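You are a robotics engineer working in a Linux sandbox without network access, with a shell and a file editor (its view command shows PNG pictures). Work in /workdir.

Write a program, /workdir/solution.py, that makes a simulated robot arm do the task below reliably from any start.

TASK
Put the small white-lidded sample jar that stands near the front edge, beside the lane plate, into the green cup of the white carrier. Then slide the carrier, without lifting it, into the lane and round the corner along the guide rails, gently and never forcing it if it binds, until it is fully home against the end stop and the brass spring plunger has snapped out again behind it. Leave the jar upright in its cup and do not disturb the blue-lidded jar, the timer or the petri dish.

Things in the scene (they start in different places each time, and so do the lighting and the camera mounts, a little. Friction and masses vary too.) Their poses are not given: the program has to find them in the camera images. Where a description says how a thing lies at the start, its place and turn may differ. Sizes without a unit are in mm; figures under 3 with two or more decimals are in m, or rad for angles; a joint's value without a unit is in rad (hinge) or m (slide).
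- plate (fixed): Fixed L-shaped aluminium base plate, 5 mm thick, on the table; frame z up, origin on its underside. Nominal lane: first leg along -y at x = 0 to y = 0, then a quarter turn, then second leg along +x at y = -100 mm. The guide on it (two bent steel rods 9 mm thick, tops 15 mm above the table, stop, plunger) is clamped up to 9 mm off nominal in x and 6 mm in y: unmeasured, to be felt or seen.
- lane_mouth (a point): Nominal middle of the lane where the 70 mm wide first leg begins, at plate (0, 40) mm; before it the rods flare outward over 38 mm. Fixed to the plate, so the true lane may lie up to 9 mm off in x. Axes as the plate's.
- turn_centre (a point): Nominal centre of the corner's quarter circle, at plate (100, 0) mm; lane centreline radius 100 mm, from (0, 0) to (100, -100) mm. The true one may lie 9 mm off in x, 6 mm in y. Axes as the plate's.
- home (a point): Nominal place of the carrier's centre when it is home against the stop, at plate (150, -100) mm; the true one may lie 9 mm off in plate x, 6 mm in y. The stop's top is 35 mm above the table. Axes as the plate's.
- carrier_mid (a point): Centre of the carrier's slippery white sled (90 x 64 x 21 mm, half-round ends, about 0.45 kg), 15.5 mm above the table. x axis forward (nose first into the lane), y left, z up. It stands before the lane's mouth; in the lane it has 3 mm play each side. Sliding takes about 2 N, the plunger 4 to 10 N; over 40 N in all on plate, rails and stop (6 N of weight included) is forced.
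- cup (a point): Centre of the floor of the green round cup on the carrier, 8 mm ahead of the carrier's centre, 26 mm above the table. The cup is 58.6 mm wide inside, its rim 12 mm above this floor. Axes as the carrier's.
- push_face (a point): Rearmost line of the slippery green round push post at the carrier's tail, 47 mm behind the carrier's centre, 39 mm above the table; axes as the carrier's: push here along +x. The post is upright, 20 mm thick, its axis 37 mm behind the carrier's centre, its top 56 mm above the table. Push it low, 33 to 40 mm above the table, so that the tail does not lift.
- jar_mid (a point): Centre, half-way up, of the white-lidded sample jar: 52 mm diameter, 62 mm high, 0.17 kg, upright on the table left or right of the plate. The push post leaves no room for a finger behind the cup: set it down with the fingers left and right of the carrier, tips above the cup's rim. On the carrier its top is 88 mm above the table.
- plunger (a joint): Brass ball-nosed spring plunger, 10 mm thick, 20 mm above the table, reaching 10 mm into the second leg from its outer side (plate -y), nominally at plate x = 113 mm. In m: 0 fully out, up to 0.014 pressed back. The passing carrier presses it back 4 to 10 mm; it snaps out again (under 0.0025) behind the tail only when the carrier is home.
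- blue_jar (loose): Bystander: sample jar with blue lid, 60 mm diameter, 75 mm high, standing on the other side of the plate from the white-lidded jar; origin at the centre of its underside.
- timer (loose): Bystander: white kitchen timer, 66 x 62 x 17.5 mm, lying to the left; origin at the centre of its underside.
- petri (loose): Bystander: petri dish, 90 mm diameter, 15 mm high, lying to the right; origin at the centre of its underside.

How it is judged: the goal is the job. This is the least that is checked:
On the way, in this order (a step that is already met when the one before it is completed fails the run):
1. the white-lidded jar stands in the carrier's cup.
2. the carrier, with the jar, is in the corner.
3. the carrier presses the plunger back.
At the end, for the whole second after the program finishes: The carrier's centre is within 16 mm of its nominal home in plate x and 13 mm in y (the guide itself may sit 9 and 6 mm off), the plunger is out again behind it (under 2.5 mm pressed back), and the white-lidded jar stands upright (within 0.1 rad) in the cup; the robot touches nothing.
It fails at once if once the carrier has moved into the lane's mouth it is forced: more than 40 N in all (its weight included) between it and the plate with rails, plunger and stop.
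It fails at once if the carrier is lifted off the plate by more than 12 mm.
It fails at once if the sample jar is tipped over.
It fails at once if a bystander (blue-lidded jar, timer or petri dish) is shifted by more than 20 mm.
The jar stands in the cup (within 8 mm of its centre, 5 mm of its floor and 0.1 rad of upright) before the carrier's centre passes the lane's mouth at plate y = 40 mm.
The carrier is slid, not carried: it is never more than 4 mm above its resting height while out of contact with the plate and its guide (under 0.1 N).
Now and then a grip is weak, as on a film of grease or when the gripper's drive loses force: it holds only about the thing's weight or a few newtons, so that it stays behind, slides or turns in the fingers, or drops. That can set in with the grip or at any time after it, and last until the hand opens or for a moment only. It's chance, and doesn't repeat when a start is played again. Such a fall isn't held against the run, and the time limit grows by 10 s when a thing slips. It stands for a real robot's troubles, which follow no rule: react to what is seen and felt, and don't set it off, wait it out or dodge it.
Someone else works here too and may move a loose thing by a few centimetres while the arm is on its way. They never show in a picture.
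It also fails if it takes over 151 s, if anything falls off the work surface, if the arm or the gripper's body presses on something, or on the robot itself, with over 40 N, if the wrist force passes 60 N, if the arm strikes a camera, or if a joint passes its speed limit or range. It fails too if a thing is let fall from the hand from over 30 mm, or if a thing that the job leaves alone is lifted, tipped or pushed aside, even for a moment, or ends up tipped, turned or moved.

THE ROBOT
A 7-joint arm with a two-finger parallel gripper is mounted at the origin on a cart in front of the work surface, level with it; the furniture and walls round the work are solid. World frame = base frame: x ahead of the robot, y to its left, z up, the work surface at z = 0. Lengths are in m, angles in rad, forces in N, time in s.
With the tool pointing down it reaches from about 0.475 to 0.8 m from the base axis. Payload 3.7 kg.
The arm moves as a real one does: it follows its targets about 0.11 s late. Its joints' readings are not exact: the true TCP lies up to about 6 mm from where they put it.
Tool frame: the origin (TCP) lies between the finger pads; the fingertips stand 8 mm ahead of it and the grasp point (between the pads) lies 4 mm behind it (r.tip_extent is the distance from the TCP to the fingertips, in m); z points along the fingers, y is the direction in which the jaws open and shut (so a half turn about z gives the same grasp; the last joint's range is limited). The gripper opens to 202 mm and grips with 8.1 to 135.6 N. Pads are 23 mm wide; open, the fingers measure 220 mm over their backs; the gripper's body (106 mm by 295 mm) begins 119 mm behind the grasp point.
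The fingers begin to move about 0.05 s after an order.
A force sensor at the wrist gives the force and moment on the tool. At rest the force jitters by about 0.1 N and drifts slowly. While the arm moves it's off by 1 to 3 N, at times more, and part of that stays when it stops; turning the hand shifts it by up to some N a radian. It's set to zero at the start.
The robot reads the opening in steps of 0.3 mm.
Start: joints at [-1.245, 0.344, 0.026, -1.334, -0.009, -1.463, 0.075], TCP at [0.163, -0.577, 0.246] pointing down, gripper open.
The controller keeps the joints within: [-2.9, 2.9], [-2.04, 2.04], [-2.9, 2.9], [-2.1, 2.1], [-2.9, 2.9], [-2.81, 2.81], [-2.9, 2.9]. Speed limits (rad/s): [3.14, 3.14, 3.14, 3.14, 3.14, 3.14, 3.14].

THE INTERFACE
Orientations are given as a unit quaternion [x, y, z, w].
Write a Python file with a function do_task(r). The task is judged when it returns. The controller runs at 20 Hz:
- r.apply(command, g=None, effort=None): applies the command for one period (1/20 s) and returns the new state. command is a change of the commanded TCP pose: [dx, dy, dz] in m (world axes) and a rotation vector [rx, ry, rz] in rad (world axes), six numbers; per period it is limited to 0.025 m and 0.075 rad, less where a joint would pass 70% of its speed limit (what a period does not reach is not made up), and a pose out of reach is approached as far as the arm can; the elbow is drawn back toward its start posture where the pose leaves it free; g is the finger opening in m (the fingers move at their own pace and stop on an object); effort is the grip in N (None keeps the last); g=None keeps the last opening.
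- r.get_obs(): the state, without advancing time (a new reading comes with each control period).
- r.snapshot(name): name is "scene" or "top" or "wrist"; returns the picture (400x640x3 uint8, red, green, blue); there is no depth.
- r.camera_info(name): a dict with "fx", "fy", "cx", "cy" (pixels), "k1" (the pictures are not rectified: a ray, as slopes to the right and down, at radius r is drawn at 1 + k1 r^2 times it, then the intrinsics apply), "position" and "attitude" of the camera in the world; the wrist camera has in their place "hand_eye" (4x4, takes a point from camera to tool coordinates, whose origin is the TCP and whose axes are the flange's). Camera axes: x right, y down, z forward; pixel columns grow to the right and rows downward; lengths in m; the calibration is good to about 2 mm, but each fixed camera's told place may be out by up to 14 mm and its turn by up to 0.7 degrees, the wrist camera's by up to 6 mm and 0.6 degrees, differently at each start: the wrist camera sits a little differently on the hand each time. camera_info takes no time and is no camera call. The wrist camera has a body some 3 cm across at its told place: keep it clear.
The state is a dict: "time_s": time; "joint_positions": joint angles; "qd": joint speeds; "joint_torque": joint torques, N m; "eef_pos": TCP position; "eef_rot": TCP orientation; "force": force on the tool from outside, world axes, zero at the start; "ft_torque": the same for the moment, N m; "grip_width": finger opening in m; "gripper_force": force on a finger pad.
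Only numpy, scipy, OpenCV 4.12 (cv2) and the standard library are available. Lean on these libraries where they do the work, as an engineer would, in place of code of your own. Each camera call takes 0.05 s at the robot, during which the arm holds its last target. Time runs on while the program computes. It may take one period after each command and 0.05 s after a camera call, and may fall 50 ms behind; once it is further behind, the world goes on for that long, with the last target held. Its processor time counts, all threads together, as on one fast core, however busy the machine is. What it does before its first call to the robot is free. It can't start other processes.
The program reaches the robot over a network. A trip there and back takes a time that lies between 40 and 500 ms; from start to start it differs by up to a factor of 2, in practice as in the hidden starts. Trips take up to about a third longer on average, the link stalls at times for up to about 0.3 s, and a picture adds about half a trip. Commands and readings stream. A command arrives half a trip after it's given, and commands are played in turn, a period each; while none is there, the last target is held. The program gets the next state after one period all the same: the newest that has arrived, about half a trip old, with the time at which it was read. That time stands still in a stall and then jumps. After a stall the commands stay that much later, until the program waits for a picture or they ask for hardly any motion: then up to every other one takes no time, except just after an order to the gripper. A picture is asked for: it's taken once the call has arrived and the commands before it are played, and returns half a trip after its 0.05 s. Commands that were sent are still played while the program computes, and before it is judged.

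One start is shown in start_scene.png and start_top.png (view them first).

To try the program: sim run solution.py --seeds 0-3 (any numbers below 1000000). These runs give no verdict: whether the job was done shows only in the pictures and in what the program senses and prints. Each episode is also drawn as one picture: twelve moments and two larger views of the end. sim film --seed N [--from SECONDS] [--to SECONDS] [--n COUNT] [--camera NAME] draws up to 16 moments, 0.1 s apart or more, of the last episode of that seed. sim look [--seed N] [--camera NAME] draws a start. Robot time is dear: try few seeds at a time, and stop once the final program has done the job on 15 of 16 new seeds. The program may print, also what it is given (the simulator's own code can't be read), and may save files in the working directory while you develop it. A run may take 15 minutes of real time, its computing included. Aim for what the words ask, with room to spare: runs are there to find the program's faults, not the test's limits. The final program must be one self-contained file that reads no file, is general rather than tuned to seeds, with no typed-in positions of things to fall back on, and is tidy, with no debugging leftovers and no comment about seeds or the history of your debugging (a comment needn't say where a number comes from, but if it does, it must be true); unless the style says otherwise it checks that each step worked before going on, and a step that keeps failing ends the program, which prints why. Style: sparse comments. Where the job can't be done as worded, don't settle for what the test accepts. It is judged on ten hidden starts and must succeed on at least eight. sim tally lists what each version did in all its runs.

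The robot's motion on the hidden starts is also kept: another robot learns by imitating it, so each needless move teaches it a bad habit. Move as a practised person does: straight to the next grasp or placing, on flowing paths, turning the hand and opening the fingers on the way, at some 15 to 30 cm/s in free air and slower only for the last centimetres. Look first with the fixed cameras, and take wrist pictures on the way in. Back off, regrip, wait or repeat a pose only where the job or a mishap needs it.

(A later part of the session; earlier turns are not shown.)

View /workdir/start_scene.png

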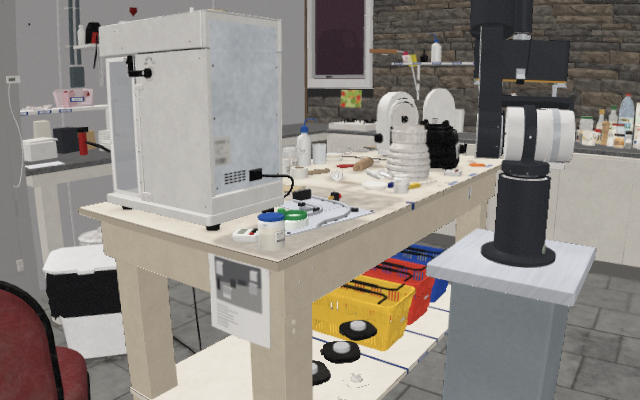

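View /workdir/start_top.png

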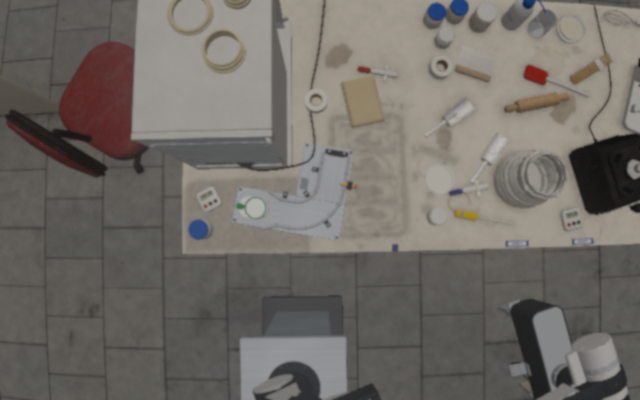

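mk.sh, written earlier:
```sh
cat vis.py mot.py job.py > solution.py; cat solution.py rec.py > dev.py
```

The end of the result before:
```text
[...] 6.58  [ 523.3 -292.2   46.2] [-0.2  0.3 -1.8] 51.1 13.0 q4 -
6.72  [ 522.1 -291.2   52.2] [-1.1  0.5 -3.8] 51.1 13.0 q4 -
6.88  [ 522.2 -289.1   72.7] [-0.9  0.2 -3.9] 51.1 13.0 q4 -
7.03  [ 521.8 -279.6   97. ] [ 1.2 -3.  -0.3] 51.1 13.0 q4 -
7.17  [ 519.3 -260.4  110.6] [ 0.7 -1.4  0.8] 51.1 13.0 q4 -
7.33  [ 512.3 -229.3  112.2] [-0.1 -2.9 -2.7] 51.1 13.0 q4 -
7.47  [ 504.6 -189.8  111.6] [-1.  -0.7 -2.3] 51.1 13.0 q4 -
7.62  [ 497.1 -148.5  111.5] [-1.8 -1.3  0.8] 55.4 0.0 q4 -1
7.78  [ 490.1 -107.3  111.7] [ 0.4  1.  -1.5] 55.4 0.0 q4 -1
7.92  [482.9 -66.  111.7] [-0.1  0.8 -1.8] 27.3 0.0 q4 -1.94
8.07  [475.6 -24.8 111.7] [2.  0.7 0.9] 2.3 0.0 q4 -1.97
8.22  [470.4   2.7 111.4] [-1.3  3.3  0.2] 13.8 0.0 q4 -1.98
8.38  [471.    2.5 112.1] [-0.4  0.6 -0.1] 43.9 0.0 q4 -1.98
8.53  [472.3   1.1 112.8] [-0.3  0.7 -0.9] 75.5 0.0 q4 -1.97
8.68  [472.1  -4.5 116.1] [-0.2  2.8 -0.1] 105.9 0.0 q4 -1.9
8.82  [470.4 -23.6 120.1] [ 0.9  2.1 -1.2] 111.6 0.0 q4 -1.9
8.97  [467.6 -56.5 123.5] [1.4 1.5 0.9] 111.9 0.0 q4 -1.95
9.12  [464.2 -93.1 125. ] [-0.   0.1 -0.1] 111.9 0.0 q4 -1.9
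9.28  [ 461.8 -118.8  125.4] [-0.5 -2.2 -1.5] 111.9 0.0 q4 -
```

```bash
cd /workdir; python3 - <<'E'
s=open('mot.py').read()
s=s.replace("""        Returns False if `stop`""","""        The hand turns early in a long move. Returns False if `stop`""")
s=s.replace("""        speed = min(speed, TURN_SPEED * run[-1] /""","""        turning = min(run[-1], TURN_DISTANCE)
        speed = min(speed, TURN_SPEED * turning /""").replace("turn(np.clip(s / run[-1], 0, 1))","turn(ease(s, 0, turning))")
s=s.replace("FREE_SPEED, TURN_SPEED, ACCELERATION = 0.28, 1.0, 0.6","FREE_SPEED, ACCELERATION = 0.28, 0.6\nTURN_SPEED, TURN_DISTANCE = 0.85, 0.42")
open('mot.py','w').write(s)
s=open('job.py').read()
a=s.index("def flat("); b=s.index("def round_base"); fl=s[a:b]; s=s[:a]+s[b:]
a=s.index("def ease("); b=s.index("class Job"); ea=s[a:b]
s=s[:a]+'''def lean_at(reach):
    """Leaning toward the robot, as far as its reach allows, keeps the wrist camera off the cabinet."""
    return np.clip((reach - WRIST_MIN_REACH) / WRIST_LENGTH, 0, MAX_LEAN)


'''+s[b:]
a=s.index("    def choose_lean"); b=s.index("    @property\n    def cup")
s=s[:a]+'''    def choose_lean(self):
        """One lean serves for picking up and setting down, so that the jar stays upright."""
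        self.lean = lean_at(min(np.linalg.norm(self.cup), np.linalg.norm(self.jar)))

'''+s[b:]
s=s.replace("0.45, 0.415, 0.16","0.45, 0.435, 0.16")
s=s.replace("""    def send_home(self):
""","""    def send_home(self):
        self.lean = min(self.lean, lean_at(np.linalg.norm(self.guide.to_world([0, MOUTH, 0])) - 0.01))
""")
s=s.replace("self.aside = self.arm.pos, self.arm.rot","self.aside = self.arm.pos").replace("round_base(arm.pos, self.aside[0]), self.aside[1])","round_base(arm.pos, self.aside))")
open('job.py','w').write(s)
s=open('vis.py').read()
s=s.replace("def wrap(",fl+ea+"def wrap(")
open('vis.py','w').write(s)
s=open('rec.py').read()
s=s.replace("        mx=lambda","""        def cl(P,rad):
            q=np.concatenate([l[3]['eef_pos']+Rotation.from_quat(l[3]['eef_rot']).apply(P) for l in R.L[::2]]); return round(1e3*(np.hypot(np.maximum(.655-q[:,0],0),np.maximum(.0-q[:,1],0)).min()-rad))
        print('clear cam',cl([[.073,.021,-.241]],.018),'body',cl([[.033,y,z] for y in np.linspace(-.148,.148,9) for z in (-.123,-.25)],0),end=' ')
        mx=lambda""")
open('rec.py','w').write(s)
E
sh mk.sh; (cat dev.py; sed -n '/^_n={/,$p' f1.py) > f3.py; sim run f3.py --seeds 21
```

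```text
seed 21: ran (67.43 s, 0.22 s of it while the program computed)
  peaks (forces smoothed over 0.04 s; joint_speed as a share of its limit): {'wrist_N': 22.3, 'joint_speed': 0.32}
  printed:
    the jar does not go into the cup: setting it down to grip it afresh
    the jar is not in the cup: picking it up again
      jar-cup [ 0.1 -1.1  0. ] table z -0.7 lean 0.16 [0.559 0.082 0.025]
      jar-cup [-1.1 -0.9 -0. ] table z -0.3 lean 0.16 [0.564 0.059 0.026]
    the carrier binds: 296.9 mm from home, plunger 1.0 mm back
      jar-cup [ 0.9 -2.   0. ] table z -1.1 lean 0.16 [ 0.584 -0.126  0.025]
    the carrier binds: 97.3 mm from home, plunger 0.4 mm back
      jar-cup [ 2.1 -1.5  0. ] table z -1.6 lean 0.16 [ 0.677 -0.149  0.024]
    done: jar in the cup, carrier 1.7 mm from home, plunger 0.6 mm back
    log 498068
    clear cam 16 body 1 pinchFz [2.1 6.9 8.3] Fjar 22.7 Fpinch 10.1 Fpush 7.9 pad 3.3 q4 -1.97 shares [97, 85, 66, 82, 72, 82, 67, 85, 79, 87, 72, 87, 74]
seed 21 drawn, picture: /workdir/pics/film_23_21.png
1 run
```

```bash
cd /workdir; cat > cl.py <<'E'
from lv import *
import sys
for k in sys.argv[1:]:
  D,L=pickle.load(open('d/r%s.pkl'%k,'rb'))
  for nm,P,rad in (('cam',[[.073,.021,-.241]],.018),('body',[[.033,y,z] for y in np.linspace(-.148,.148,19) for z in (-.123,-.25)],0)):
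    d=[]
    for l in L:
        q=l[3]['eef_pos']+Rotation.from_quat(l[3]['eef_rot']).apply(P); e=np.hypot(np.maximum(.655-q[:,0],0),np.maximum(-q[:,1],0))-rad; d.append((e.min()*1e3,l[3]['time_s'],l[3]['eef_pos']*1e3,q[e.argmin()]*1e3,Rotation.from_quat(l[3]['eef_rot']).as_euler('ZYX')[0]))
    print(k,nm,'%.0f t=%.1f %s %s yaw %.2f'%min(d,key=lambda a:a[0]))
E
python3 cl.py 498068 488260 468432 481192; python3 show.py 498068 62 66 4 | cut -c1-60
```

```text
498068 cam 15 t=4.5 [595.6  13.8 142.7] [624.3 -13.2 392.2] yaw -0.19
498068 body 0 t=4.0 [ 614.5 -123.3  160.7] [654.5  19.6 287.6] yaw -0.19
488260 cam 46 t=16.1 [560.6  54.8  26.5] [591.   29.3 276. ] yaw -0.14
488260 body 60 t=16.1 [560.6  54.8  26.5] [594.5 199.5 153.1] yaw -0.14
468432 cam 46 t=12.8 [565.5  59.   61.7] [590.6  28.7 311.3] yaw -0.30
468432 body 34 t=12.8 [565.5  59.   61.7] [621.2 196.4 188.8] yaw -0.30
481192 cam 38 t=10.7 [548.2  73.7  97.5] [598.5  46.3 343.6] yaw -0.12
481192 body 51 t=3.4 [ 510.2 -129.2  155.8] [606.4 -15.5 282.1] yaw -0.52
62.00  [ 644.8 -146.1   50.9] [-4.4  1.7  0.7] 104.2 2.0 q4 
62.20  [ 647.8 -146.6   50.9] [-3.8  1.9 -0. ] 104.2 1.9 q4 
62.40  [ 650.7 -147.5   50.9] [-3.8  2.2  0.6] 104.2 1.8 q4 
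62.60  [ 653.7 -148.5   50.9] [-3.   1.6 -0.2] 104.2 1.6 q4 
62.80  [ 656.6 -149.2   50.9] [-3.   1.4  0.1] 104.2 1.5 q4 
63.00  [ 659.4 -150.    50.9] [-3.3  0.9  0. ] 103.9 1.4 q4 
63.20  [ 662.3 -150.9   50.9] [-2.6  1.3 -0.5] 103.9 1.3 q4 
63.40  [ 665.1 -151.8   50.9] [-3.1  0.7 -0.2] 103.9 1.2 q4 
63.60  [ 667.6 -152.1   50.9] [-2.7  0.8  0.4] 103.9 1.1 q4 
63.80  [ 669.1 -152.5   50.9] [-2.9 -0.1  0.7] 103.9 1.2 q4 
64.00  [ 670.1 -152.5   50.9] [-3.4 -0.2  0.7] 103.9 1.2 q4 
64.20  [ 670.9 -152.5   50.9] [-3.3  0.1  1.5] 103.9 1.3 q4 
64.40  [ 671.8 -152.5   51.1] [ 0.  -0.6  0.5] 110.5 0.0 q4 
64.60  [ 668.8 -151.4   56.8] [-0.8  0.  -3.6] 111.9 0.0 q4 
64.80  [ 666.  -150.6   85.6] [ 0.6 -0.2 -1. ] 111.9 0.0 q4 
65.00  [ 665.8 -159.   116.5] [-1.4  0.1  1.7] 111.9 0.0 q4
```

```bash
cd /workdir; python3 - <<'E'
s=open('job.py').read()
s=s.replace('''an arc from start to goal that keeps its distance from the robot's base."""''','''an arc to `goal` that passes between the robot's base and the cabinet."""''')
s=s.replace("""    return [radius * middle / (middle @ middle) + (start + goal) / 2 * UP, goal]""","""    corner = radius * middle / (middle @ middle) + (start + goal) / 2 * UP
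    corner[0] = min(corner[0], MAX_SWING)
    return [corner, goal]""")
s=s.replace("0.45, 0.435, 0.16\n","0.45, 0.435, 0.16\nMAX_SWING = 0.56\n")
s=s.replace("if 0.01 < reached < HOME - 0.09:","if max(start, 0) + 0.01 < reached < HOME - 0.09:")
s=s.replace("if short < 0.0025 and depth < 0.0025:","if short < 0.0015 and depth < 0.002:")
open('job.py','w').write(s)
E
sh mk.sh; sim run dev.py --seeds 21; sim run dev.py --seeds 110-113; sed -n '/--- motion/,$p' solution.py; awk 'length>110' solution.py
```

```text
seed 21: ran (28.62 s, 0.27 s of it while the program computed)
  peaks (forces smoothed over 0.04 s; joint_speed as a share of its limit): {'wrist_N': 9.37, 'joint_speed': 0.25}
  printed:
      jar-cup [ 0.4 -1.5  0. ] table z -0.2 lean 0.16 [0.567 0.082 0.026]
      jar-cup [ 1.3 -1.6  0. ] table z -1.1 lean 0.16 [ 0.678 -0.149  0.025]
    done: jar in the cup, carrier -0.1 mm from home, plunger 0.4 mm back
    log 498068
    clear cam 40 body 46 pinchFz [1.5 6.3 8. ] Fjar 4.9 Fpinch 10.0 Fpush 9.5 pad 4.0 q4 -2.03 shares [98, 85, 64, 85, 71, 87, 76]
seed 21 drawn, picture: /workdir/pics/film_24_21.png
1 run
seed 110: ran (29.12 s, 0.42 s of it while the program computed)
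  peaks (forces smoothed over 0.04 s; joint_speed as a share of its limit): {'wrist_N': 8.89, 'joint_speed': 0.25}
  printed:
      jar-cup [-0.6 -1.1  0. ] table z -3.2 lean 0.16 [0.507 0.086 0.023]
      jar-cup [ 1.7 -0.3 -0. ] table z -3.2 lean 0.12 [ 0.646 -0.134  0.023]
    done: jar in the cup, carrier -0.3 mm from home, plunger 0.2 mm back
    log 467654
    clear cam 78 body 114 pinchFz [-0.   0.7  1.8] Fjar 4.6 Fpinch 5.5 Fpush 10.9 pad 4.1 q4 -2.08 shares [82, 83, 76, 80, 65, 87, 77]
seed 111: ran (26.23 s, 0.27 s of it while the program computed)
  peaks (forces smoothed over 0.04 s; joint_speed as a share of its limit): {'wrist_N': 8.84, 'joint_speed': 0.28}
  printed:
      jar-cup [-0.8 -0.3  0. ] table z -1.1 lean 0.15 [0.494 0.066 0.025]
      jar-cup [-1.  -0.7 -0. ] table z -0.5 lean 0.11 [ 0.647 -0.159  0.026]
    done: jar in the cup, carrier -0.1 mm from home, plunger 0.4 mm back
    log 504793
    clear cam 97 body 127 pinchFz [0.8 6.8 8.1] Fjar 4.3 Fpinch 9.6 Fpush 8.0 pad 3.3 q4 -2.07 shares [100, 79, 77, 74, 78, 84, 78]
seed 112: ran (27.53 s, 0.38 s of it while the program computed)
  peaks (forces smoothed over 0.04 s; joint_speed as a share of its limit): {'wrist_N': 9.57, 'joint_speed': 0.24}
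  printed:
      jar-cup [ 0.2 -0.  -0. ] table z 0.7 lean 0.10 [0.564 0.063 0.027]
      jar-cup [1.4 1.  0. ] table z -0.3 lean 0.10 [ 0.654 -0.175  0.026]
    done: jar in the cup, carrier -0.7 mm from home, plunger 0.4 mm back
    log 471773
    clear cam 28 body 38 pinchFz [-0.   5.3  8.1] Fjar 4.5 Fpinch 9.7 Fpush 8.5 pad 3.8 q4 -2.08 shares [97, 71, 78, 75, 65, 76, 72]
seed 113: ran (26.56 s, 0.23 s of it while the program computed)
  peaks (forces smoothed over 0.04 s; joint_speed as a share of its limit): {'wrist_N': 20.13, 'joint_speed': 0.28}
  printed:
      jar-cup [ 2.5 -0.7 -0. ] table z 0.9 lean 0.16 [0.497 0.098 0.027]
      jar-cup [0.3 1.9 0. ] table z -0.1 lean 0.11 [ 0.643 -0.111  0.026]
    done: jar in the cup, carrier -0.3 mm from home, plunger 0.4 mm back
    log 510257
    clear cam 55 body 96 pinchFz [-0.4  7.7  8.6] Fjar 20.7 Fpinch 10.4 Fpush 8.7 pad 3.4 q4 -2.05 shares [96, 81, 75, 85, 72, 86, 75]
seed 110 drawn, picture: /workdir/pics/film_28_110.png
seed 111 drawn, picture: /workdir/pics/film_28_111.png
seed 112 drawn, picture: /workdir/pics/film_28_112.png
seed 113 drawn, picture: /workdir/pics/film_28_113.png
4 run
# ---------------------------------------------------------------- motion

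PERIOD = 0.05
FREE_SPEED, ACCELERATION = 0.28, 0.6
TURN_SPEED, TURN_DISTANCE = 0.85, 0.42


def hand_rotation(heading, lean_out=0.0, lean_back=0.0):
    """Pointing down, jaws along `heading`, the body leaning to the right of it and backward."""
    angles = np.broadcast_arrays(heading + np.pi / 2, -lean_back, -lean_out)
    return Rotation.from_euler("ZXY", np.stack(angles, -1)) * Rotation.from_euler("x", np.pi)


def pace(stations, limit):
    """Stations to visit, one each period, from rest to rest under a speed limit per station."""
    limit = np.broadcast_to(limit, stations.shape).copy()
    limit[[0, -1]] = 0
    apart = np.abs(stations[:, None] - stations)
    speed = np.sqrt(limit ** 2 + 2 * ACCELERATION * apart).min(1)
    times = np.r_[0, np.cumsum(2 * np.abs(np.diff(stations)) / (speed[1:] + speed[:-1]))]
    ticks = np.arange(-PERIOD, times[-1] + 3 * PERIOD, PERIOD)
    return gaussian_filter1d(np.interp(ticks, times, stations), 1, mode="nearest", truncate=2)


class Arm:
    def __init__(self, robot):
        self.robot = robot
        self.wrist = robot.camera_info("wrist")
        hand_eye = np.array(self.wrist["hand_eye"])
        self.mount = hand_eye[:3, :3], hand_eye[:3, 3]
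        self.calibrated = False
        self.state = robot.get_obs()
        self.pos, self.rot = self.measured()

    def measured(self):
        return np.array(self.state["eef_pos"]), Rotation.from_quat(self.state["eef_rot"])

    def step(self, pos, rot, opening=None, effort=None):
        command = np.r_[pos - self.pos, (rot * self.rot.inv()).as_rotvec()]
        self.state = self.robot.apply(command, opening, effort)
        self.pos, self.rot = pos, rot

    def hold(self, seconds, opening=None, effort=None, until=lambda: False):
        for _ in range(round(seconds / PERIOD)):
            self.step(self.pos, self.rot, opening, effort)
            if until():
                return True
        return False

    def move(self, points, rot=None, opening=None, speed=FREE_SPEED, land=None, stop=lambda: False):
        """Sweep past `points` to the last one, at speed `land` for the last 15 mm.

        The hand turns early in a long move. Returns False if `stop` cut the move short."""
        controls = np.vstack([self.pos, *points])
        degree = min(2, len(points))
        knots = np.r_[[0] * degree, np.linspace(0, 1, len(controls) - degree + 1), [1] * degree]
        spline = BSpline(knots, controls, degree)
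        u = np.linspace(0, 1, 200)
        run = np.r_[0, np.cumsum(np.linalg.norm(np.diff(spline(u), axis=0), axis=1) + 1e-7)]
        rot = self.rot if rot is None else rot
        turn = Slerp([0, 1], Rotation.concatenate([self.rot, rot]))
        turning = min(run[-1], TURN_DISTANCE)
        speed = min(speed, TURN_SPEED * turning / max((rot * self.rot.inv()).magnitude(), 1e-6))
        limit = np.where(run > run[-1] - 0.015, min(land or speed, speed), speed)
        bend = np.linalg.norm(np.gradient(unit(spline(u, 1) + 1e-9), run, axis=0), axis=1)
        for s in pace(run, np.minimum(limit, np.sqrt(ACCELERATION / np.clip(bend, 1, 500)))):
            self.step(spline(np.interp(s, run, u)), turn(ease(s, 0, turning)), opening)
            if stop():
                return False
        return True

    def close(self, effort):
        """Shut the fingers and return the opening at which they come to rest."""
        widths = [self.state["grip_width"]]
        times = [self.state["time_s"]]

        def shut():
            if self.state["time_s"] > times[-1]:
                widths.append(self.state["grip_width"])
                times.append(self.state["time_s"])
            return len(widths) > 3 and widths[-1] < max(widths) - 0.003 and np.ptp(widths[-3:]) < 0.0007

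        self.hold(3, 0.0, effort, until=shut)
        return widths[-1]

    def look_top(self):
        info = self.robot.camera_info("top")
        image = self.robot.snapshot("top").astype(np.float32)
        return View(image, info, Rotation.from_quat(info["attitude"]).as_matrix(), np.array(info["position"]))

    def look(self):
        """Wrist view in the world. The arm must be free of contact: its pose is read afresh."""
        self.hold(0.15)
        view = View(self.robot.snapshot("wrist").astype(np.float32), self.wrist, *self.mount)
        self.state = self.robot.get_obs()
        if not self.calibrated:
            corrected = calibrate_on_fingers(view, self.state["grip_width"])
            if corrected:
                view, self.mount, self.calibrated = corrected, (corrected.rot, corrected.pos), True
        clear = view.image[:int(view.project(BODY_EDGE)[:, 1].min()) - 1]
        self.pos, self.rot = self.measured()
        return View(clear, self.wrist, self.rot.as_matrix() @ view.rot, self.pos + self.rot.apply(view.pos))


# ---------------------------------------------------------------- the job

TRIES = 4
OPEN, PUSH_OPENING = 0.112, 0.104
JAR_EFFORT = 13.0
SLIDE_EFFORT = 8.5  # so low that the pushing finger gives way if the carrier binds
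GRASP_HEIGHT, HOVER_HEIGHT, CLEAR_HEIGHT = 0.046, 0.112, 0.125
PINCH_TIP_HEIGHT, PUSH_TIP_HEIGHT, PUSH_LEAN = 0.018, 0.0365, 0.14
PINCH_END, PINCH_SINK = -0.030, 0.0012
SLIDE_SPEED, PLUNGER_SPEED, CREEP_SPEED = 0.05, 0.03, 0.0035
BIND_FORCE = 15.0
WRIST_LENGTH, WRIST_MIN_REACH, MAX_LEAN = 0.45, 0.435, 0.16
MAX_SWING = 0.56


def round_base(start, goal):
    """Control points of an arc to `goal` that passes between the robot's base and the cabinet."""
    ends = flat(np.array([start, goal]))
    middle = unit(ends).mean(0)
    radius = np.linalg.norm(ends, axis=1).mean()
    corner = radius * middle / (middle @ middle) + (start + goal) / 2 * UP
    corner[0] = min(corner[0], MAX_SWING)
    return [corner, goal]


def lean_at(reach):
    """Leaning toward the robot, as far as its reach allows, keeps the wrist camera off the cabinet."""
    return np.clip((reach - WRIST_MIN_REACH) / WRIST_LENGTH, 0, MAX_LEAN)


class Job:
    def __init__(self, robot):
        self.arm = Arm(robot)
        self.tip = robot.tip_extent
        self.guide = None
        view = self.arm.look_top()
        self.carrier = spot_carrier(view, flat(view.pos), 0.3, 0.5)
        if self.carrier is None:
            raise Failure("the top camera does not show the carrier")
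        self.jar = spot_jar(view, self.carrier)
        if self.jar is None:
            raise Failure("the top camera does not show the white-lidded jar")
        self.free_spot = None
        self.aside = self.arm.pos
        self.choose_lean()

    def choose_lean(self):
        """One lean serves for picking up and setting down, so that the jar stays upright."""
        self.lean = lean_at(min(np.linalg.norm(self.cup), np.linalg.norm(self.jar)))

    @property
    def cup(self):
        return self.carrier.to_world([CUP_AHEAD, 0, CUP_FLOOR])

    @property
    def along_carrier(self):
        return hand_rotation(self.carrier.yaw, self.lean)

    def viewpoint(self, place, height=HOVER_HEIGHT):
        """TCP position from which the wrist camera sees `place` past the fingers."""
        return flat(place) - 0.035 * direction(self.carrier.yaw + np.pi / 2) + height * UP

    def camera_over(self, place, height=HOVER_HEIGHT):
        return flat(place - self.along_carrier.apply(self.arm.mount[1])) + height * UP

    def above_hand(self, height=HOVER_HEIGHT):
        return flat(self.arm.pos) + height * UP

    def holds_jar(self):
        return abs(self.arm.state["grip_width"] - JAR_WIDTH) < 0.005

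    def shows_jar_in_cup(self, view):
        jar = fit_jar(view, self.cup, 0.02)
        return jar is not None and np.linalg.norm(jar - self.cup) < 0.005

    def measure_lane(self):
        """Measure the guide and the carrier in a wrist picture, and return that view."""
        for attempt in range(3):
            if attempt:
                height = HOVER_HEIGHT + 0.02 * attempt
                self.arm.move([self.above_hand(height), self.viewpoint(self.arm.pos, height)])
            view = self.arm.look()
            rough = spot_carrier(view, self.carrier.origin, 0.11, 0.11)
            if rough is None:
                continue
            guide, view = fit_guide(view, self.guide or spot_guide(view, rough), self.arm.pos)
            carrier = guide and fit_carrier(view, Frame(flat(rough.origin) + guide.origin * UP, rough.yaw))
            if carrier:
                self.guide, self.carrier = guide, carrier
                return view
        raise Failure("the wrist camera does not show the carrier and the rails")

    def approach_jar(self):
        rough = self.jar
        self.arm.move(round_base(self.arm.pos, self.camera_over(rough)), self.along_carrier, OPEN)
        self.find_jar()
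        self.free_spot = self.jar
        # The top camera's error is much the same at the jar and at the carrier.
        if np.linalg.norm(flat(self.jar - rough)) < 0.025:
            self.carrier = Frame(self.carrier.origin + flat(self.jar - rough), self.carrier.yaw)
        self.choose_lean()

    def find_jar(self):
        """Measure the jar from just above it, going after it if it is not where it was."""
        arm = self.arm
        for _ in range(TRIES):
            view = arm.look()
            jar = fit_jar(view, flat(self.jar), 0.08)
            if jar is None:
                jar = fit_jar(view, flat(view.pos), 0.25)
            if jar is None:
                arm.move(round_base(arm.pos, self.aside))
                jar = spot_jar(arm.look_top(), self.carrier)
            if jar is None:
                break
            on_carrier = np.linalg.norm(flat(jar - self.cup)) < 0.045
            self.jar = jar + on_carrier * CUP_FLOOR * UP
            if np.linalg.norm(flat(self.camera_over(jar) - arm.pos)) < (0.015 if on_carrier else 0.075):
                return
            arm.move(round_base(arm.pos, self.camera_over(jar, CLEAR_HEIGHT)), self.along_carrier)
        raise Failure("no upright white-lidded jar is to be seen")

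    def grasp_jar(self):
        arm = self.arm
        grasp = self.jar + GRASP_HEIGHT * UP
        to_post = np.linalg.norm(flat(self.jar - self.carrier.to_world([-POST_BEHIND, 0, 0])))
        opening = np.clip(2 * (to_post - 0.04), JAR_WIDTH + 0.016, OPEN)
        arm.move([grasp + 0.055 * UP, grasp + 0.015 * UP, grasp], self.along_carrier, opening, land=0.08)
        arm.close(JAR_EFFORT)
        return self.holds_jar()

    def carry_to(self, goal):
        lifted = self.above_hand(goal[2])
        onward = lifted + 0.25 * (goal - lifted)
        return self.arm.move([lifted, onward, goal], stop=lambda: not self.holds_jar())

    def lower_onto(self, place, hang):
        """Lower the jar, whose foot is at `hang` from the TCP. False if it is held up on the way."""
        arm = self.arm
        goal = place - hang + 0.0005 * UP
        unloaded = arm.state["force"][2]

        def touches():
            return arm.state["force"][2] - unloaded > 6

        def height():
            return arm.state["eef_pos"][2] - goal[2]

        over = flat(goal) + arm.pos * UP
        arm.move([over, (over + goal) / 2, goal], self.along_carrier, speed=0.12, land=0.025, stop=touches)
        arm.hold(1.2, until=lambda: touches() or height() < 0.003)
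        return height() < 0.009

    def jar_in_hand(self, view):
        """The jar's foot from the TCP, allowing for a slip that can be felt or seen."""
        arm = self.arm
        by_lid_only = arm.state["grip_width"] < JAR_WIDTH - 0.0025
        hang = -(GRASP_HEIGHT + 0.012 * by_lid_only) * UP
        foot = fit_jar(view, arm.pos + hang, 0.02)
        across = unit(flat(arm.rot.apply([1, 0, 0])))
        slip = 0 if foot is None else (foot - arm.pos) @ across
        return hang + slip * across if abs(slip) > 0.002 else hang

    def set_in_cup(self):
        """Bring the held jar down in the cup or, if it will not go in, back on the table."""
        hang = self.jar_in_hand(self.measure_lane())
        if self.holds_jar() and not self.lower_onto(flat(self.cup) + CUP_FLOOR * UP, hang):
            print("the jar does not go into the cup: setting it down to grip it afresh")
            if self.carry_to(self.free_spot + HOVER_HEIGHT * UP):
                self.lower_onto(self.free_spot, hang)

    def load_jar(self):
        arm = self.arm
        self.approach_jar()
        for _ in range(TRIES):
            if self.grasp_jar() and self.carry_to(self.viewpoint(self.cup)):
                self.set_in_cup()
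            self.jar = flat(arm.measured()[0])
            arm.hold(0.25, OPEN)
            at_cup = np.linalg.norm(flat(arm.pos - self.cup)) < 0.07
            if at_cup and self.shows_jar_in_cup(self.measure_lane()):
                return
            arm.move([self.above_hand(CLEAR_HEIGHT), self.viewpoint(self.jar, CLEAR_HEIGHT)])
            if at_cup and self.shows_jar_in_cup(self.measure_lane()):
                return
            print("the jar is not in the cup: picking it up again")
            self.find_jar()
        raise Failure("the jar could not be set in the cup")

    def progress(self):
        """The carrier's station along the lane."""
        stations = np.arange(-0.2, HOME + 0.02, 0.0002)
        apart = self.guide.to_world(lane(stations)[0]) - self.carrier.origin
        return stations[np.linalg.norm(apart, axis=1).argmin()]

    def carrier_on_way(self, s, start):
        """Where the carrier should be at station s, having merged onto the centreline from `start`."""
        (point, first), (heading, first_heading) = lane(np.array([s, start]))
        left = 1 - ease(s, start, max(start + 0.03, -MOUTH - 0.02))
        origin = self.guide.to_world(point) + left * (self.carrier.origin - self.guide.to_world(first))
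        yaw = heading + left * wrap(self.carrier.yaw - self.guide.yaw - first_heading)
        return Frame(origin, self.guide.yaw + yaw)

    def slide_pose(self, s, start):
        """Hand pose with the rear fingertip on the push post.

        Until the rails guide the carrier, the other finger holds its nose so that it cannot slew,
        and the hand sinks a little to leave its weight on the plate. Then the hand opens and leans
        back, which lifts that finger above the end stop."""
        pushing = ease(s, PINCH_END, 0)
        carrier = self.carrier_on_way(s, start)
        sink = np.interp(s - start, [0, 0.01, 0.09], [0, PINCH_SINK / 3, PINCH_SINK])
        height = (1 - pushing) * (PINCH_TIP_HEIGHT - sink) + pushing * PUSH_TIP_HEIGHT
        opening = NOSE + TAIL + pushing * (PUSH_OPENING - NOSE - TAIL)
        rot = hand_rotation(carrier.yaw, self.lean, pushing * PUSH_LEAN)
        return carrier.to_world([-TAIL, 0, height]) + rot.apply([0, opening / 2, -self.tip]), rot

    def slide(self, haste):
        """Slide the carrier until the end stop is felt. Returns what went wrong, or None."""
        arm = self.arm
        start = self.progress()
        pos, rot = self.slide_pose(start, start)
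        over = flat(pos) + arm.pos * UP
        resting = np.array(arm.state["force"])
        arm.move([over, (over + pos) / 2, pos], rot, OPEN, land=0.06)
        if start < PINCH_END and abs(arm.close(SLIDE_EFFORT) - NOSE - TAIL) > 0.004:
            return "the fingers missed the carrier"

        stations = np.linspace(start, HOME + 0.012, 400)
        limit = np.interp(stations - HOME, [-0.1, -0.08, -0.008, -0.003],
                          [haste * SLIDE_SPEED, haste * PLUNGER_SPEED, haste * PLUNGER_SPEED, CREEP_SPEED])
        stations = pace(stations, limit)
        trail, drag, trouble = [], [], "the end stop was not felt"
        for s in stations:
            arm.step(*self.slide_pose(s, start), 0.0 if s < PINCH_END else PUSH_OPENING, SLIDE_EFFORT)
            trail.append(arm.pos)
            # Readings come late, so they are judged at the station where they were taken.
            reached = stations[np.linalg.norm(trail - arm.measured()[0], axis=1).argmin()]
            push = 2 * arm.state["gripper_force"]  # the reading is half the load on a single pad
            if np.linalg.norm(arm.state["force"] - resting) > BIND_FORCE:
                trouble = "the carrier binds"
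                break
            if arm.state["grip_width"] < NOSE + TAIL - 0.005:
                trouble = "the carrier slipped from the fingers"
                break
            if max(start, 0) + 0.01 < reached < HOME - 0.09:
                drag.append(push)
            if reached > HOME - 0.004 and push > np.median(drag or [3]) + 2:
                trouble = None
                break
        self.carrier = self.carrier_on_way(reached, start)
        return trouble

    def withdraw(self):
        arm = self.arm
        pos, rot = arm.measured()
        if np.linalg.norm(arm.pos - pos) > 0.008:
            arm.move([pos], rot, OPEN)
        back = pos - 0.003 * direction(self.carrier.yaw)
        arm.move([back, flat(back) + CLEAR_HEIGHT * UP, self.viewpoint(self.carrier.origin, CLEAR_HEIGHT)], opening=OPEN)

    def send_home(self):
        self.lean = min(self.lean, lean_at(np.linalg.norm(self.guide.to_world([0, MOUTH, 0])) - 0.01))
        for attempt in range(TRIES):
            trouble = self.slide(haste=0.5 if attempt else 1.0)
            self.withdraw()
            view = self.measure_lane()
            if not self.shows_jar_in_cup(view):
                raise Failure("the jar no longer stands in the cup")
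            short, depth = HOME - self.progress(), plunger_depth(view, self.guide)
            report = f"{1e3 * short:.1f} mm from home, plunger {1e3 * depth:.1f} mm back"
            if short < 0.0015 and depth < 0.002:
                return report
            print(f"{trouble or 'the carrier stopped early'}: {report}")
        raise Failure("the carrier does not go home without forcing")


def do_task(r):
    try:
        job = Job(r)
        job.load_jar()
        print("done: jar in the cup, carrier", job.send_home())
    except Failure as reason:
        print("stopped:", reason)
        arm.move([back, flat(back) + CLEAR_HEIGHT * UP, self.viewpoint(self.carrier.origin, CLEAR_HEIGHT)], opening=OPEN)
```

```bash
cd /workdir; python3 t7.py 510257 467654 504793 471773; python3 show.py 510257 4.5 13 3 | cut -c1-64
```

View /workdir/m.png

```text
510257 q4 min at [478.9  80.9 138. ]
   0 free [480.  267.2] | in cup None
   1 held [-0.6 -0.6] | in cup None
   2 free None | in cup [ 1.8 -1. ]
   3 free None | in cup [-0.1  1.9]
467654 q4 min at [439.7 102.8 132.7]
   0 free [470.1 235.1] | in cup None
   1 held [0.3 0.1] | in cup None
   2 free [503.2  87.5] | in cup [-0.2 -1.5]
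   3 free [ 648.7 -135.6] | in cup [ 1.3 -0.1]
504793 q4 min at [464.6  51.4 112.1]
   0 free [ 535.8 -434.2] | in cup None
   1 held [-0.2  0.1] | in cup None
   2 free [489.6  68.2] | in cup [-0.4 -0.3]
   3 free [ 648.2 -160.6] | in cup [-1.2 -0.5]
471773 q4 min at [438.7 134.4 119.2]
   0 free [461.4 129.9] | in cup None
   1 held [-0.6  1.3] | in cup None
   2 free None | in cup [-0.1 -0.2]
   3 free None | in cup [1.1 1.3]
4.53  [468.4 229.5 120.8] [-3.6 -1.2 -0.9] 111.9 0.0 q4 -2.00
4.69  [463.6 267.7 117. ] [-2.1  2.8 -0.3] 111.9 0.0 q4 -1.98
4.84  [460.  291.6 114.6] [-0.2  1.7  0.1] 111.9 0.0 q4 -1.96
5.59  [459.5 301.2 112.8] [-1.3 -0.1 -0.2] 111.9 0.0 q4 -1.93
5.74  [459.5 301.3 112.8] [-1.2 -0.1 -0.1] 111.9 0.0 q4 -1.93
5.89  [459.5 301.4 112.8] [-1.2  0.1  0.3] 111.9 0.0 q4 -1.93
6.04  [459.7 300.1 112.5] [-1.5  0.9  0.2] 111.9 0.0 q4 -1.92
6.18  [464.3 293.9 110.1] [-2.8  0.2  0.7] 111.9 0.0 q4 -1.92
6.34  [474.4 278.5 100.5] [-1.  -0.4  0.3] 111.9 0.0 q4 -1.93
6.49  [479.4 267.8  84.4] [-1.3 -0.5  0.3] 111.9 0.0 q4 -1.95
6.64  [479.5 267.1  66.6] [-1.1 -0.4 -0.7] 111.9 0.0 q4 -1.97
6.79  [479.3 267.4  53.1] [-0.   0.8 -0.3] 111.9 0.0 q4 -1.98
6.94  [479.6 267.2  46.5] [-1.5  0.8 -0.4] 111.9 0.0 q4 -1.98
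7.09  [479.4 266.9  45.6] [-1.3 -0.1  0. ] 103.6 0.0 q4 -1.98
7.24  [479.9 267.4  46.1] [-1.  -0.2 -0.1] 74.0 0.0 q4 -1.97
7.38  [479.9 267.5  46.1] [-1.3  0.2  0.7] 50.8 13.0 q4 -1.97
7.54  [480.  267.5  46.1] [-1.6 -0.2  1.6] 50.8 13.0 q4 -1.97
7.69  [480.  267.5  46.1] [-1.8 -0.4  2.3] 50.8 13.0 q4 -1.97
7.84  [480.  267.5  46.1] [-2.  -0.4  3.3] 50.8 13.0 q4 -1.96
7.99  [479.9 267.5  46.2] [-1.2 -0.4 -2.3] 50.8 13.0 q4 -1.96
8.14  [479.1 267.3  50.5] [-0.6  1.8 -3. ] 50.8 13.0 q4 -1.95
8.29  [479.  266.2  68.6] [-1.1  1.1 -3. ] 50.8 13.0 q4 -1.93
8.43  [479.8 263.1  93.3] [-0.8  2.5  0.9] 50.8 13.0 q4 -1.90
8.59  [479.3 253.7 110.3] [-1.7  1.2  0.7] 50.8 13.0 q4 -1.89
8.74  [476.8 236.4 112.3] [-0.8  1.2 -1. ] 50.8 13.0 q4 -1.91
8.89  [473.2 207.8 111.6] [-0.9  1.  -4.2] 50.8 13.0 q4 -1.94
9.04  [469.  169.1 111.3] [-1.1 -1.  -2.3] 50.8 13.0 q4 -1.97
9.19  [464.7 132.5 111. ] [-0.4 -1.6 -2.5] 50.8 13.0 q4 -2.00
9.34  [462.1 108.7 111. ] [-1.9 -0.7 -2. ] 50.8 13.0 q4 -2.02
10.10  [462.5  98.  111.8] [-1.5  0.4 -1.7] 50.8 13.0 q4 -2.02
10.24  [462.7  98.1 111.9] [-1.1  0.  -1.6] 50.5 13.0 q4 -2.02
10.40  [462.7  98.1 112. ] [-1.2  0.2 -1.7] 50.5 13.0 q4 -2.02
10.55  [463.9  98.2 112.2] [-1.8  0.5 -1.2] 50.5 13.0 q4 -2.02
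10.70  [472.9  98.5 111.8] [-2.7 -0.2 -1.6] 50.5 13.0 q4 -2.00
10.85  [489.5  98.3 109.8] [-0.   0.4 -1.6] 50.5 13.0 q4 -1.97
11.00  [498.6  98.2 102.6] [-0.3  0.2 -1.6] 50.5 13.0 q4 -1.96
11.15  [497.1  97.5  90.9] [-1.8  0.1 -3.7] 50.5 13.0 q4 -1.98
11.29  [496.3  96.8  84.9] [-1.2 -0.1 -2.3] 50.5 13.0 q4 -1.98
11.45  [497.3  97.2  81.6] [-0.1 -0.1 -1.6] 50.5 13.0 q4 -1.99
11.60  [498.3  97.5  78.4] [ 0.5 -1.1  6.2] 50.5 13.0 q4 -1.99
11.75  [500.3  97.2  76.9] [-3.4 -1.8 18.2] 50.5 13.0 q4 -1.99
11.90  [500.4  97.2  76. ] [-4.  -1.9 20.3] 50.5 13.0 q4 -1.99
12.60  [496.9  97.5  72.4] [-1.3 -0.1 -0.1] 111.9 0.0 q4 -2.00
12.75  [496.9  97.5  72.4] [-1.1  0.   0.1] 111.9 0.0 q4 -2.00
12.90  [496.9  97.5  72.4] [-1.  -0.1 -0.2] 111.9 0.0 q4 -2.00
```

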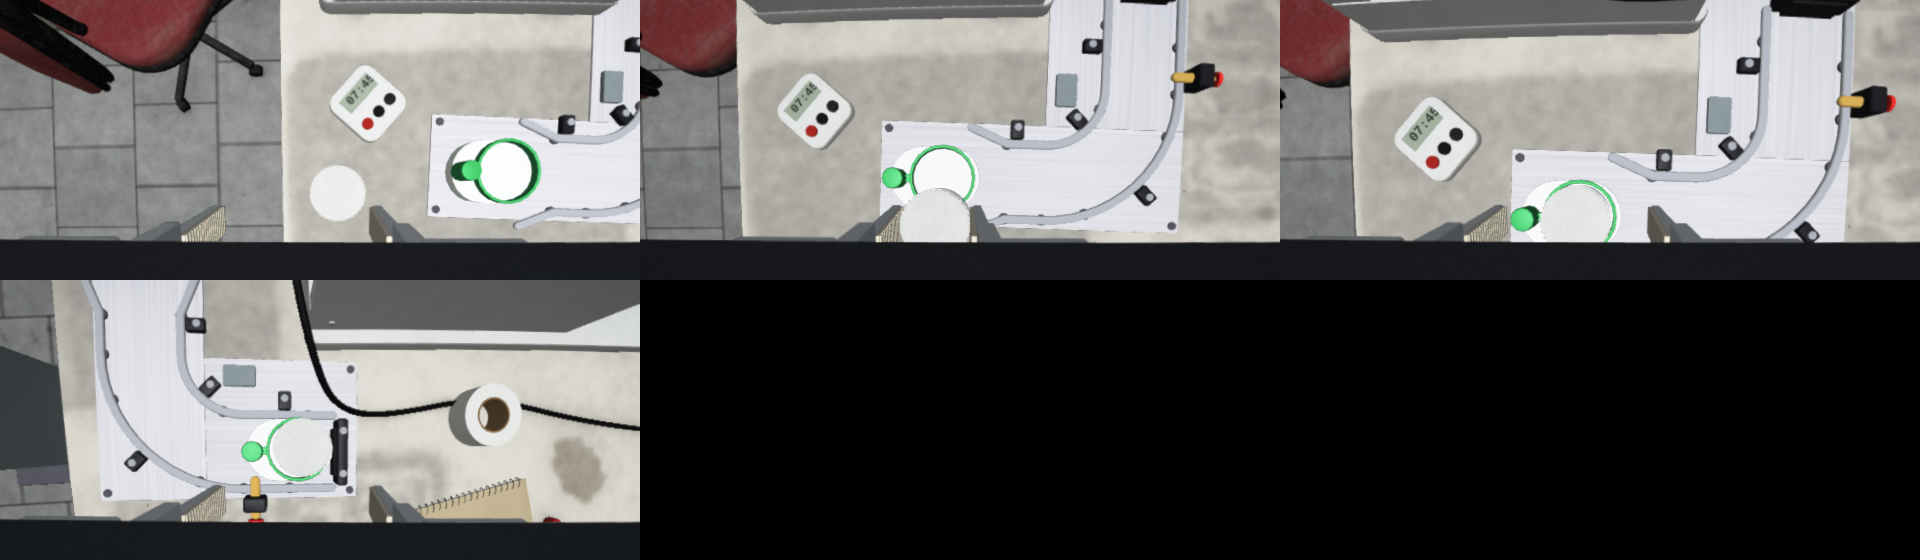

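```bash
cd /workdir; python3 - <<'E'
s=open('mot.py').read()
s=s.replace("""    angles = np.broadcast_arrays(heading + np.pi / 2, -lean_back, -lean_out)
    return Rotation.from_euler("ZXY", np.stack(angles, -1))""","""    angles = heading + np.pi / 2, -lean_back, -lean_out
    return Rotation.from_euler("ZXY", angles)""")
s=s.replace("    limit = np.broadcast_to(limit, stations.shape).copy()\n    limit[[0, -1]] = 0\n","    limit = np.r_[0, limit[1:-1], 0]\n")
s=s.replace("opening=None, effort=None, until=","opening=None, until=").replace("""self.rot, opening, effort)
            if until():
                return True
        return False
""","""self.rot, opening)
            if until():
                break
""").replace("        self.hold(3, 0.0, effort, until=shut)\n","        self.step(self.pos, self.rot, 0.0, effort)\n        self.hold(3, until=shut)\n")
s=s.replace("""        return View(image, info, Rotation.from_quat(info["attitude"]).as_matrix(), np.array(info["position"]))""","""        rot = Rotation.from_quat(info["attitude"]).as_matrix()
        return View(image, info, rot, np.array(info["position"]))""")
open('mot.py','w').write(s)
s=open('job.py').read()
s=s.replace("""        arm.move([back, flat(back) + CLEAR_HEIGHT * UP, self.viewpoint(self.carrier.origin, CLEAR_HEIGHT)], opening=OPEN)""","""        raised = flat(back) + CLEAR_HEIGHT * UP
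        arm.move([back, raised, self.viewpoint(self.carrier.origin, CLEAR_HEIGHT)], opening=OPEN)""").replace("0.45, 0.435, 0.16","0.45, 0.44, 0.16")
s=s.replace("left = 1 - ease","remaining = 1 - ease").replace("+ left * ","+ remaining * ")
open('job.py','w').write(s)
s=open('vis.py').read()
s=s.replace("np.repeat([0.004, 0.004], 3)","np.full(6, 0.004)")
open('vis.py','w').write(s)
E
sh mk.sh; sim run solution.py --seeds 200-207
```

```text
seed 200: ran (26.43 s)
  peaks (forces smoothed over 0.04 s; joint_speed as a share of its limit): {'wrist_N': 9.85, 'joint_speed': 0.26}
  printed:
    done: jar in the cup, carrier -0.3 mm from home, plunger 0.6 mm back
seed 201: ran (27.32 s, 0.07 s of it while the program computed)
  peaks (forces smoothed over 0.04 s; joint_speed as a share of its limit): {'wrist_N': 9.83, 'joint_speed': 0.29}
  printed:
    done: jar in the cup, carrier -0.5 mm from home, plunger 0.4 mm back
seed 202: ran (26.76 s, 0.06 s of it while the program computed)
  peaks (forces smoothed over 0.04 s; joint_speed as a share of its limit): {'wrist_N': 9.35, 'joint_speed': 0.31}
  printed:
    done: jar in the cup, carrier -0.1 mm from home, plunger 0.6 mm back
seed 203: ran (28.32 s, 0.32 s of it while the program computed)
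  peaks (forces smoothed over 0.04 s; joint_speed as a share of its limit): {'wrist_N': 8.29, 'joint_speed': 0.26}; upsets: ['sample_jar was moved 23 mm at 4.0 s']
  printed:
    done: jar in the cup, carrier -0.3 mm from home, plunger 0.6 mm back
seed 204: ran (25.52 s, 0.17 s of it while the program computed)
  peaks (forces smoothed over 0.04 s; joint_speed as a share of its limit): {'wrist_N': 9.46, 'joint_speed': 0.25}
  printed:
    done: jar in the cup, carrier -0.5 mm from home, plunger 0.6 mm back
seed 205: ran (26.24 s, 0.12 s of it while the program computed)
  peaks (forces smoothed over 0.04 s; joint_speed as a share of its limit): {'wrist_N': 14.66, 'joint_speed': 0.26}; upsets: ['sample_jar was moved 21 mm at 2.3 s']
  printed:
    done: jar in the cup, carrier -0.7 mm from home, plunger 0.6 mm back
seed 206: ran (27.79 s, 0.13 s of it while the program computed)
  peaks (forces smoothed over 0.04 s; joint_speed as a share of its limit): {'wrist_N': 8.91, 'joint_speed': 0.32}; upsets: ['sample_jar was moved 22 mm at 2.4 s']
  printed:
    done: jar in the cup, carrier -0.3 mm from home, plunger 0.6 mm back
seed 207: ran (26.33 s, 0.07 s of it while the program computed)
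  peaks (forces smoothed over 0.04 s; joint_speed as a share of its limit): {'wrist_N': 8.51, 'joint_speed': 0.29}; upsets: ['sample_jar was moved 16 mm at 2.0 s']
  printed:
    done: jar in the cup, carrier -0.3 mm from home, plunger 0.6 mm back
seed 200 drawn, picture: /workdir/pics/film_36_200.png
seed 201 drawn, picture: /workdir/pics/film_36_201.png
seed 202 drawn, picture: /workdir/pics/film_36_202.png
seed 203 drawn, picture: /workdir/pics/film_36_203.png
seed 204 drawn, picture: /workdir/pics/film_36_204.png
seed 205 drawn, picture: /workdir/pics/film_36_205.png
seed 206 drawn, picture: /workdir/pics/film_36_206.png
seed 207 drawn, picture: /workdir/pics/film_36_207.png
8 run
```

```bash
cd /workdir; sim run solution.py --seeds 208-215 | grep -v drawn; sim tally | tail -4; python3 -c "
import cv2,glob,numpy as np
o=[]
for s in range(200,216):
    im=cv2.imread(glob.glob(f'pics/film_*_{s}.png')[0]); t=np.hstack([im[780:990,190:370],im[790:1000,740:1040]]); cv2.putText(t,str(s),(2,14),0,.5,(0,0,255),2); o.append(t)
cv2.imwrite('m.png',np.vstack([np.hstack(o[i:i+4]) for i in range(0,16,4)]))"
```

View /workdir/m.png

```text
seed 208: ran (27.52 s, 0.06 s of it while the program computed)
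  peaks (forces smoothed over 0.04 s; joint_speed as a share of its limit): {'wrist_N': 8.65, 'joint_speed': 0.26}
  printed:
    done: jar in the cup, carrier -0.1 mm from home, plunger 0.4 mm back
seed 209: ran (27.14 s, 0.13 s of it while the program computed)
  peaks (forces smoothed over 0.04 s; joint_speed as a share of its limit): {'wrist_N': 10.45, 'joint_speed': 0.25}
  printed:
    done: jar in the cup, carrier -0.3 mm from home, plunger 0.4 mm back
seed 210: ran (25.63 s, 0.12 s of it while the program computed)
  peaks (forces smoothed over 0.04 s; joint_speed as a share of its limit): {'wrist_N': 9.81, 'joint_speed': 0.29}; upsets: ['sample_jar was moved 23 mm at 2.2 s']
  printed:
    done: jar in the cup, carrier -0.5 mm from home, plunger 0.6 mm back
seed 211: ran (26.39 s, 0.12 s of it while the program computed)
  peaks (forces smoothed over 0.04 s; joint_speed as a share of its limit): {'wrist_N': 10.38, 'joint_speed': 0.28}; upsets: ['sample_jar was moved 22 mm at 2.5 s']
  printed:
    done: jar in the cup, carrier -0.3 mm from home, plunger 0.6 mm back
seed 212: ran (26.96 s, 0.12 s of it while the program computed)
  peaks (forces smoothed over 0.04 s; joint_speed as a share of its limit): {'wrist_N': 8.87, 'joint_speed': 0.29}
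  printed:
    done: jar in the cup, carrier -0.3 mm from home, plunger 0.8 mm back
seed 213: ran (28.72 s, 0.07 s of it while the program computed)
  peaks (forces smoothed over 0.04 s; joint_speed as a share of its limit): {'wrist_N': 9.34, 'joint_speed': 0.25}
  printed:
    done: jar in the cup, carrier -0.5 mm from home, plunger 0.6 mm back
seed 214: ran (27.42 s, 0.12 s of it while the program computed)
  peaks (forces smoothed over 0.04 s; joint_speed as a share of its limit): {'wrist_N': 7.65, 'joint_speed': 0.28}; upsets: ['sample_jar was moved 24 mm at 3.7 s']
  printed:
    done: jar in the cup, carrier -0.1 mm from home, plunger 0.4 mm back
seed 215: ran (28.65 s, 0.05 s of it while the program computed)
  peaks (forces smoothed over 0.04 s; joint_speed as a share of its limit): {'wrist_N': 8.11, 'joint_speed': 0.26}; upsets: ['sample_jar was moved 25 mm at 3.9 s']
  printed:
    done: jar in the cup, carrier -0.1 mm from home, plunger 0.6 mm back
8 run
version 10, f2.py: 1 runs, on seeds 26; peak wrist force 6 N, highest fall 31 mm, largest shift of a thing to be left alone 0 mm
version 11, f3.py: 1 runs, on seeds 21; peak wrist force 22 N, highest fall 0 mm, largest shift of a thing to be left alone 0 mm
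version 12, dev.py: 5 runs, on seeds 21,110-113; peak wrist force 20 N, highest fall 0 mm, largest shift of a thing to be left alone 0 mm
version 13, solution.py as it stands: 16 runs, on seeds 200-215; peak wrist force 15 N, highest fall 0 mm, largest shift of a thing to be left alone 0 mm
```

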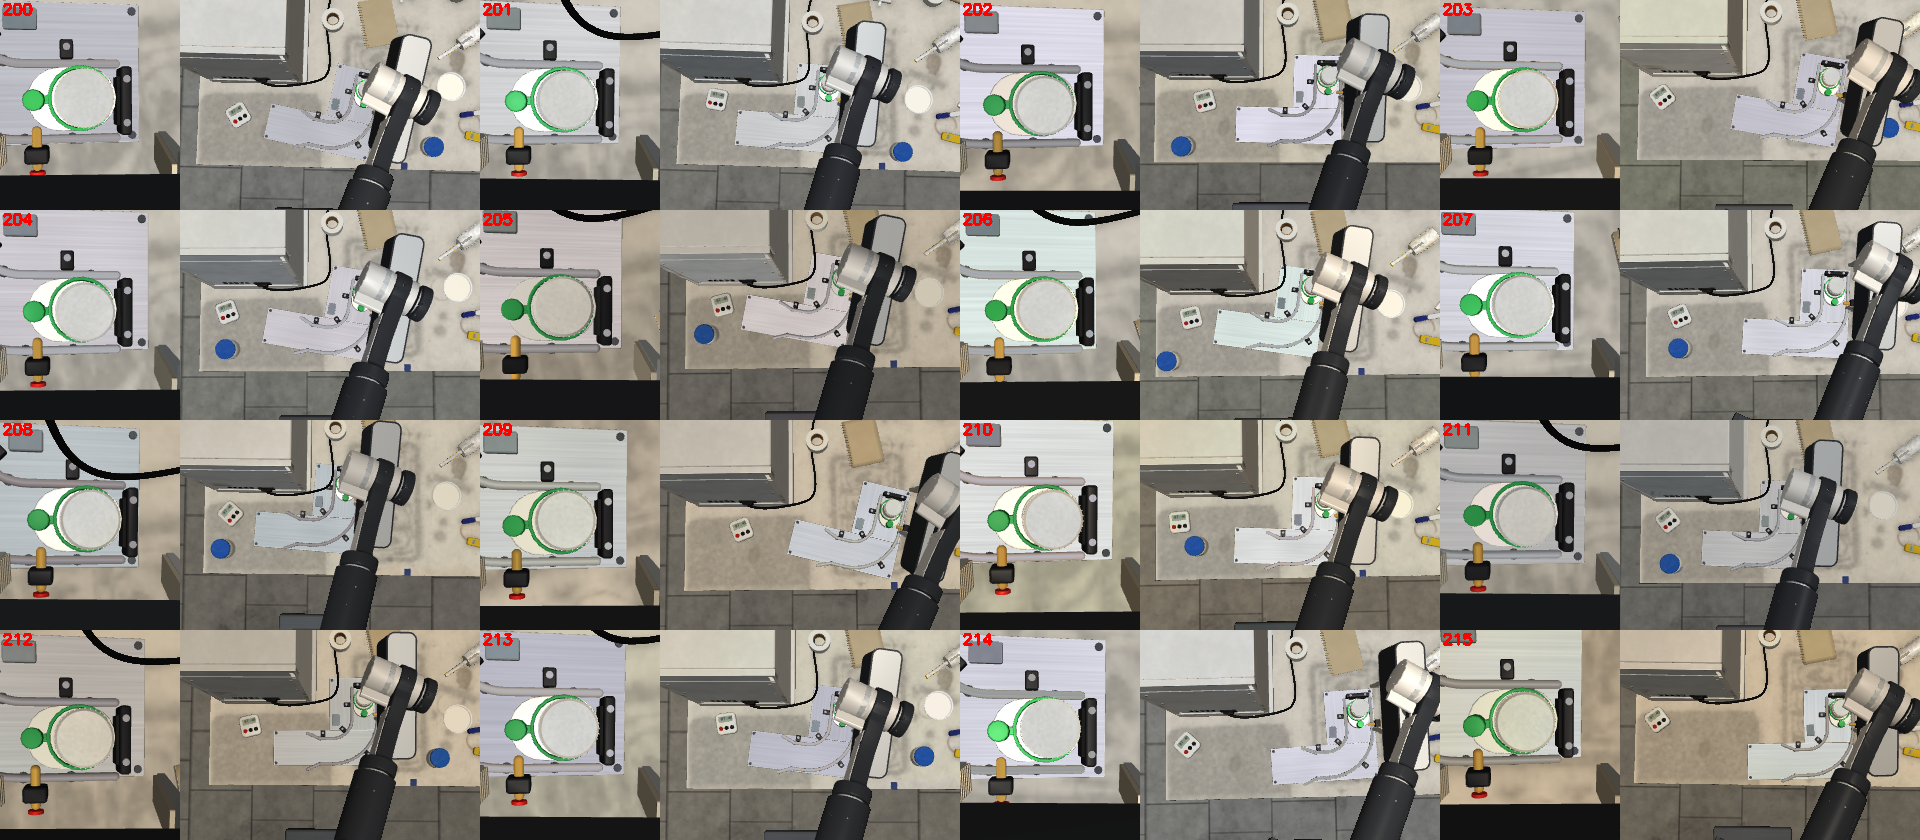

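```bash
cd /workdir; mkdir -p scratch; for f in *.py mk.sh m.png m2.png d tops; do [ $f = solution.py ] || mv $f scratch/; done; grep -nE "pickle|open\(|seed|imwrite" solution.py; wc -l solution.py; sim tally
```

```text
723 solution.py
versions 1-1: 2 runs
version 2, p1.py: 1 runs, on seeds 4; peak wrist force 3 N, highest fall 0 mm, largest shift of a thing to be left alone 0 mm
version 3, dev.py: 1 runs, on seeds 0; peak wrist force 34 N, highest fall 0 mm, largest shift of a thing to be left alone 0 mm
version 4, dev.py: 2 runs, on seeds 14,27; peak wrist force 36 N, highest fall 2 mm, largest shift of a thing to be left alone 0 mm
version 5, dev.py: 1 runs, on seeds 27; peak wrist force 10 N, highest fall 0 mm, largest shift of a thing to be left alone 0 mm
version 6, jam.py: 1 runs, on seeds 0; peak wrist force 22 N, highest fall 0 mm, largest shift of a thing to be left alone 0 mm
version 7, dev.py: 6 runs, on seeds 100-105; peak wrist force 57 N, highest fall 6 mm, largest shift of a thing to be left alone 0 mm
version 8, dev.py: 6 runs, on seeds 103,105-109; peak wrist force 21 N, highest fall 0 mm, largest shift of a thing to be left alone 0 mm
version 9, f1.py: 1 runs, on seeds 21; peak wrist force 44 N, highest fall 0 mm, largest shift of a thing to be left alone 0 mm
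version 10, f2.py: 1 runs, on seeds 26; peak wrist force 6 N, highest fall 31 mm, largest shift of a thing to be left alone 0 mm
version 11, f3.py: 1 runs, on seeds 21; peak wrist force 22 N, highest fall 0 mm, largest shift of a thing to be left alone 0 mm
version 12, dev.py: 5 runs, on seeds 21,110-113; peak wrist force 20 N, highest fall 0 mm, largest shift of a thing to be left alone 0 mm
version 13, solution.py as it stands: 16 runs, on seeds 200-215; peak wrist force 15 N, highest fall 0 mm, largest shift of a thing to be left alone 0 mm
```

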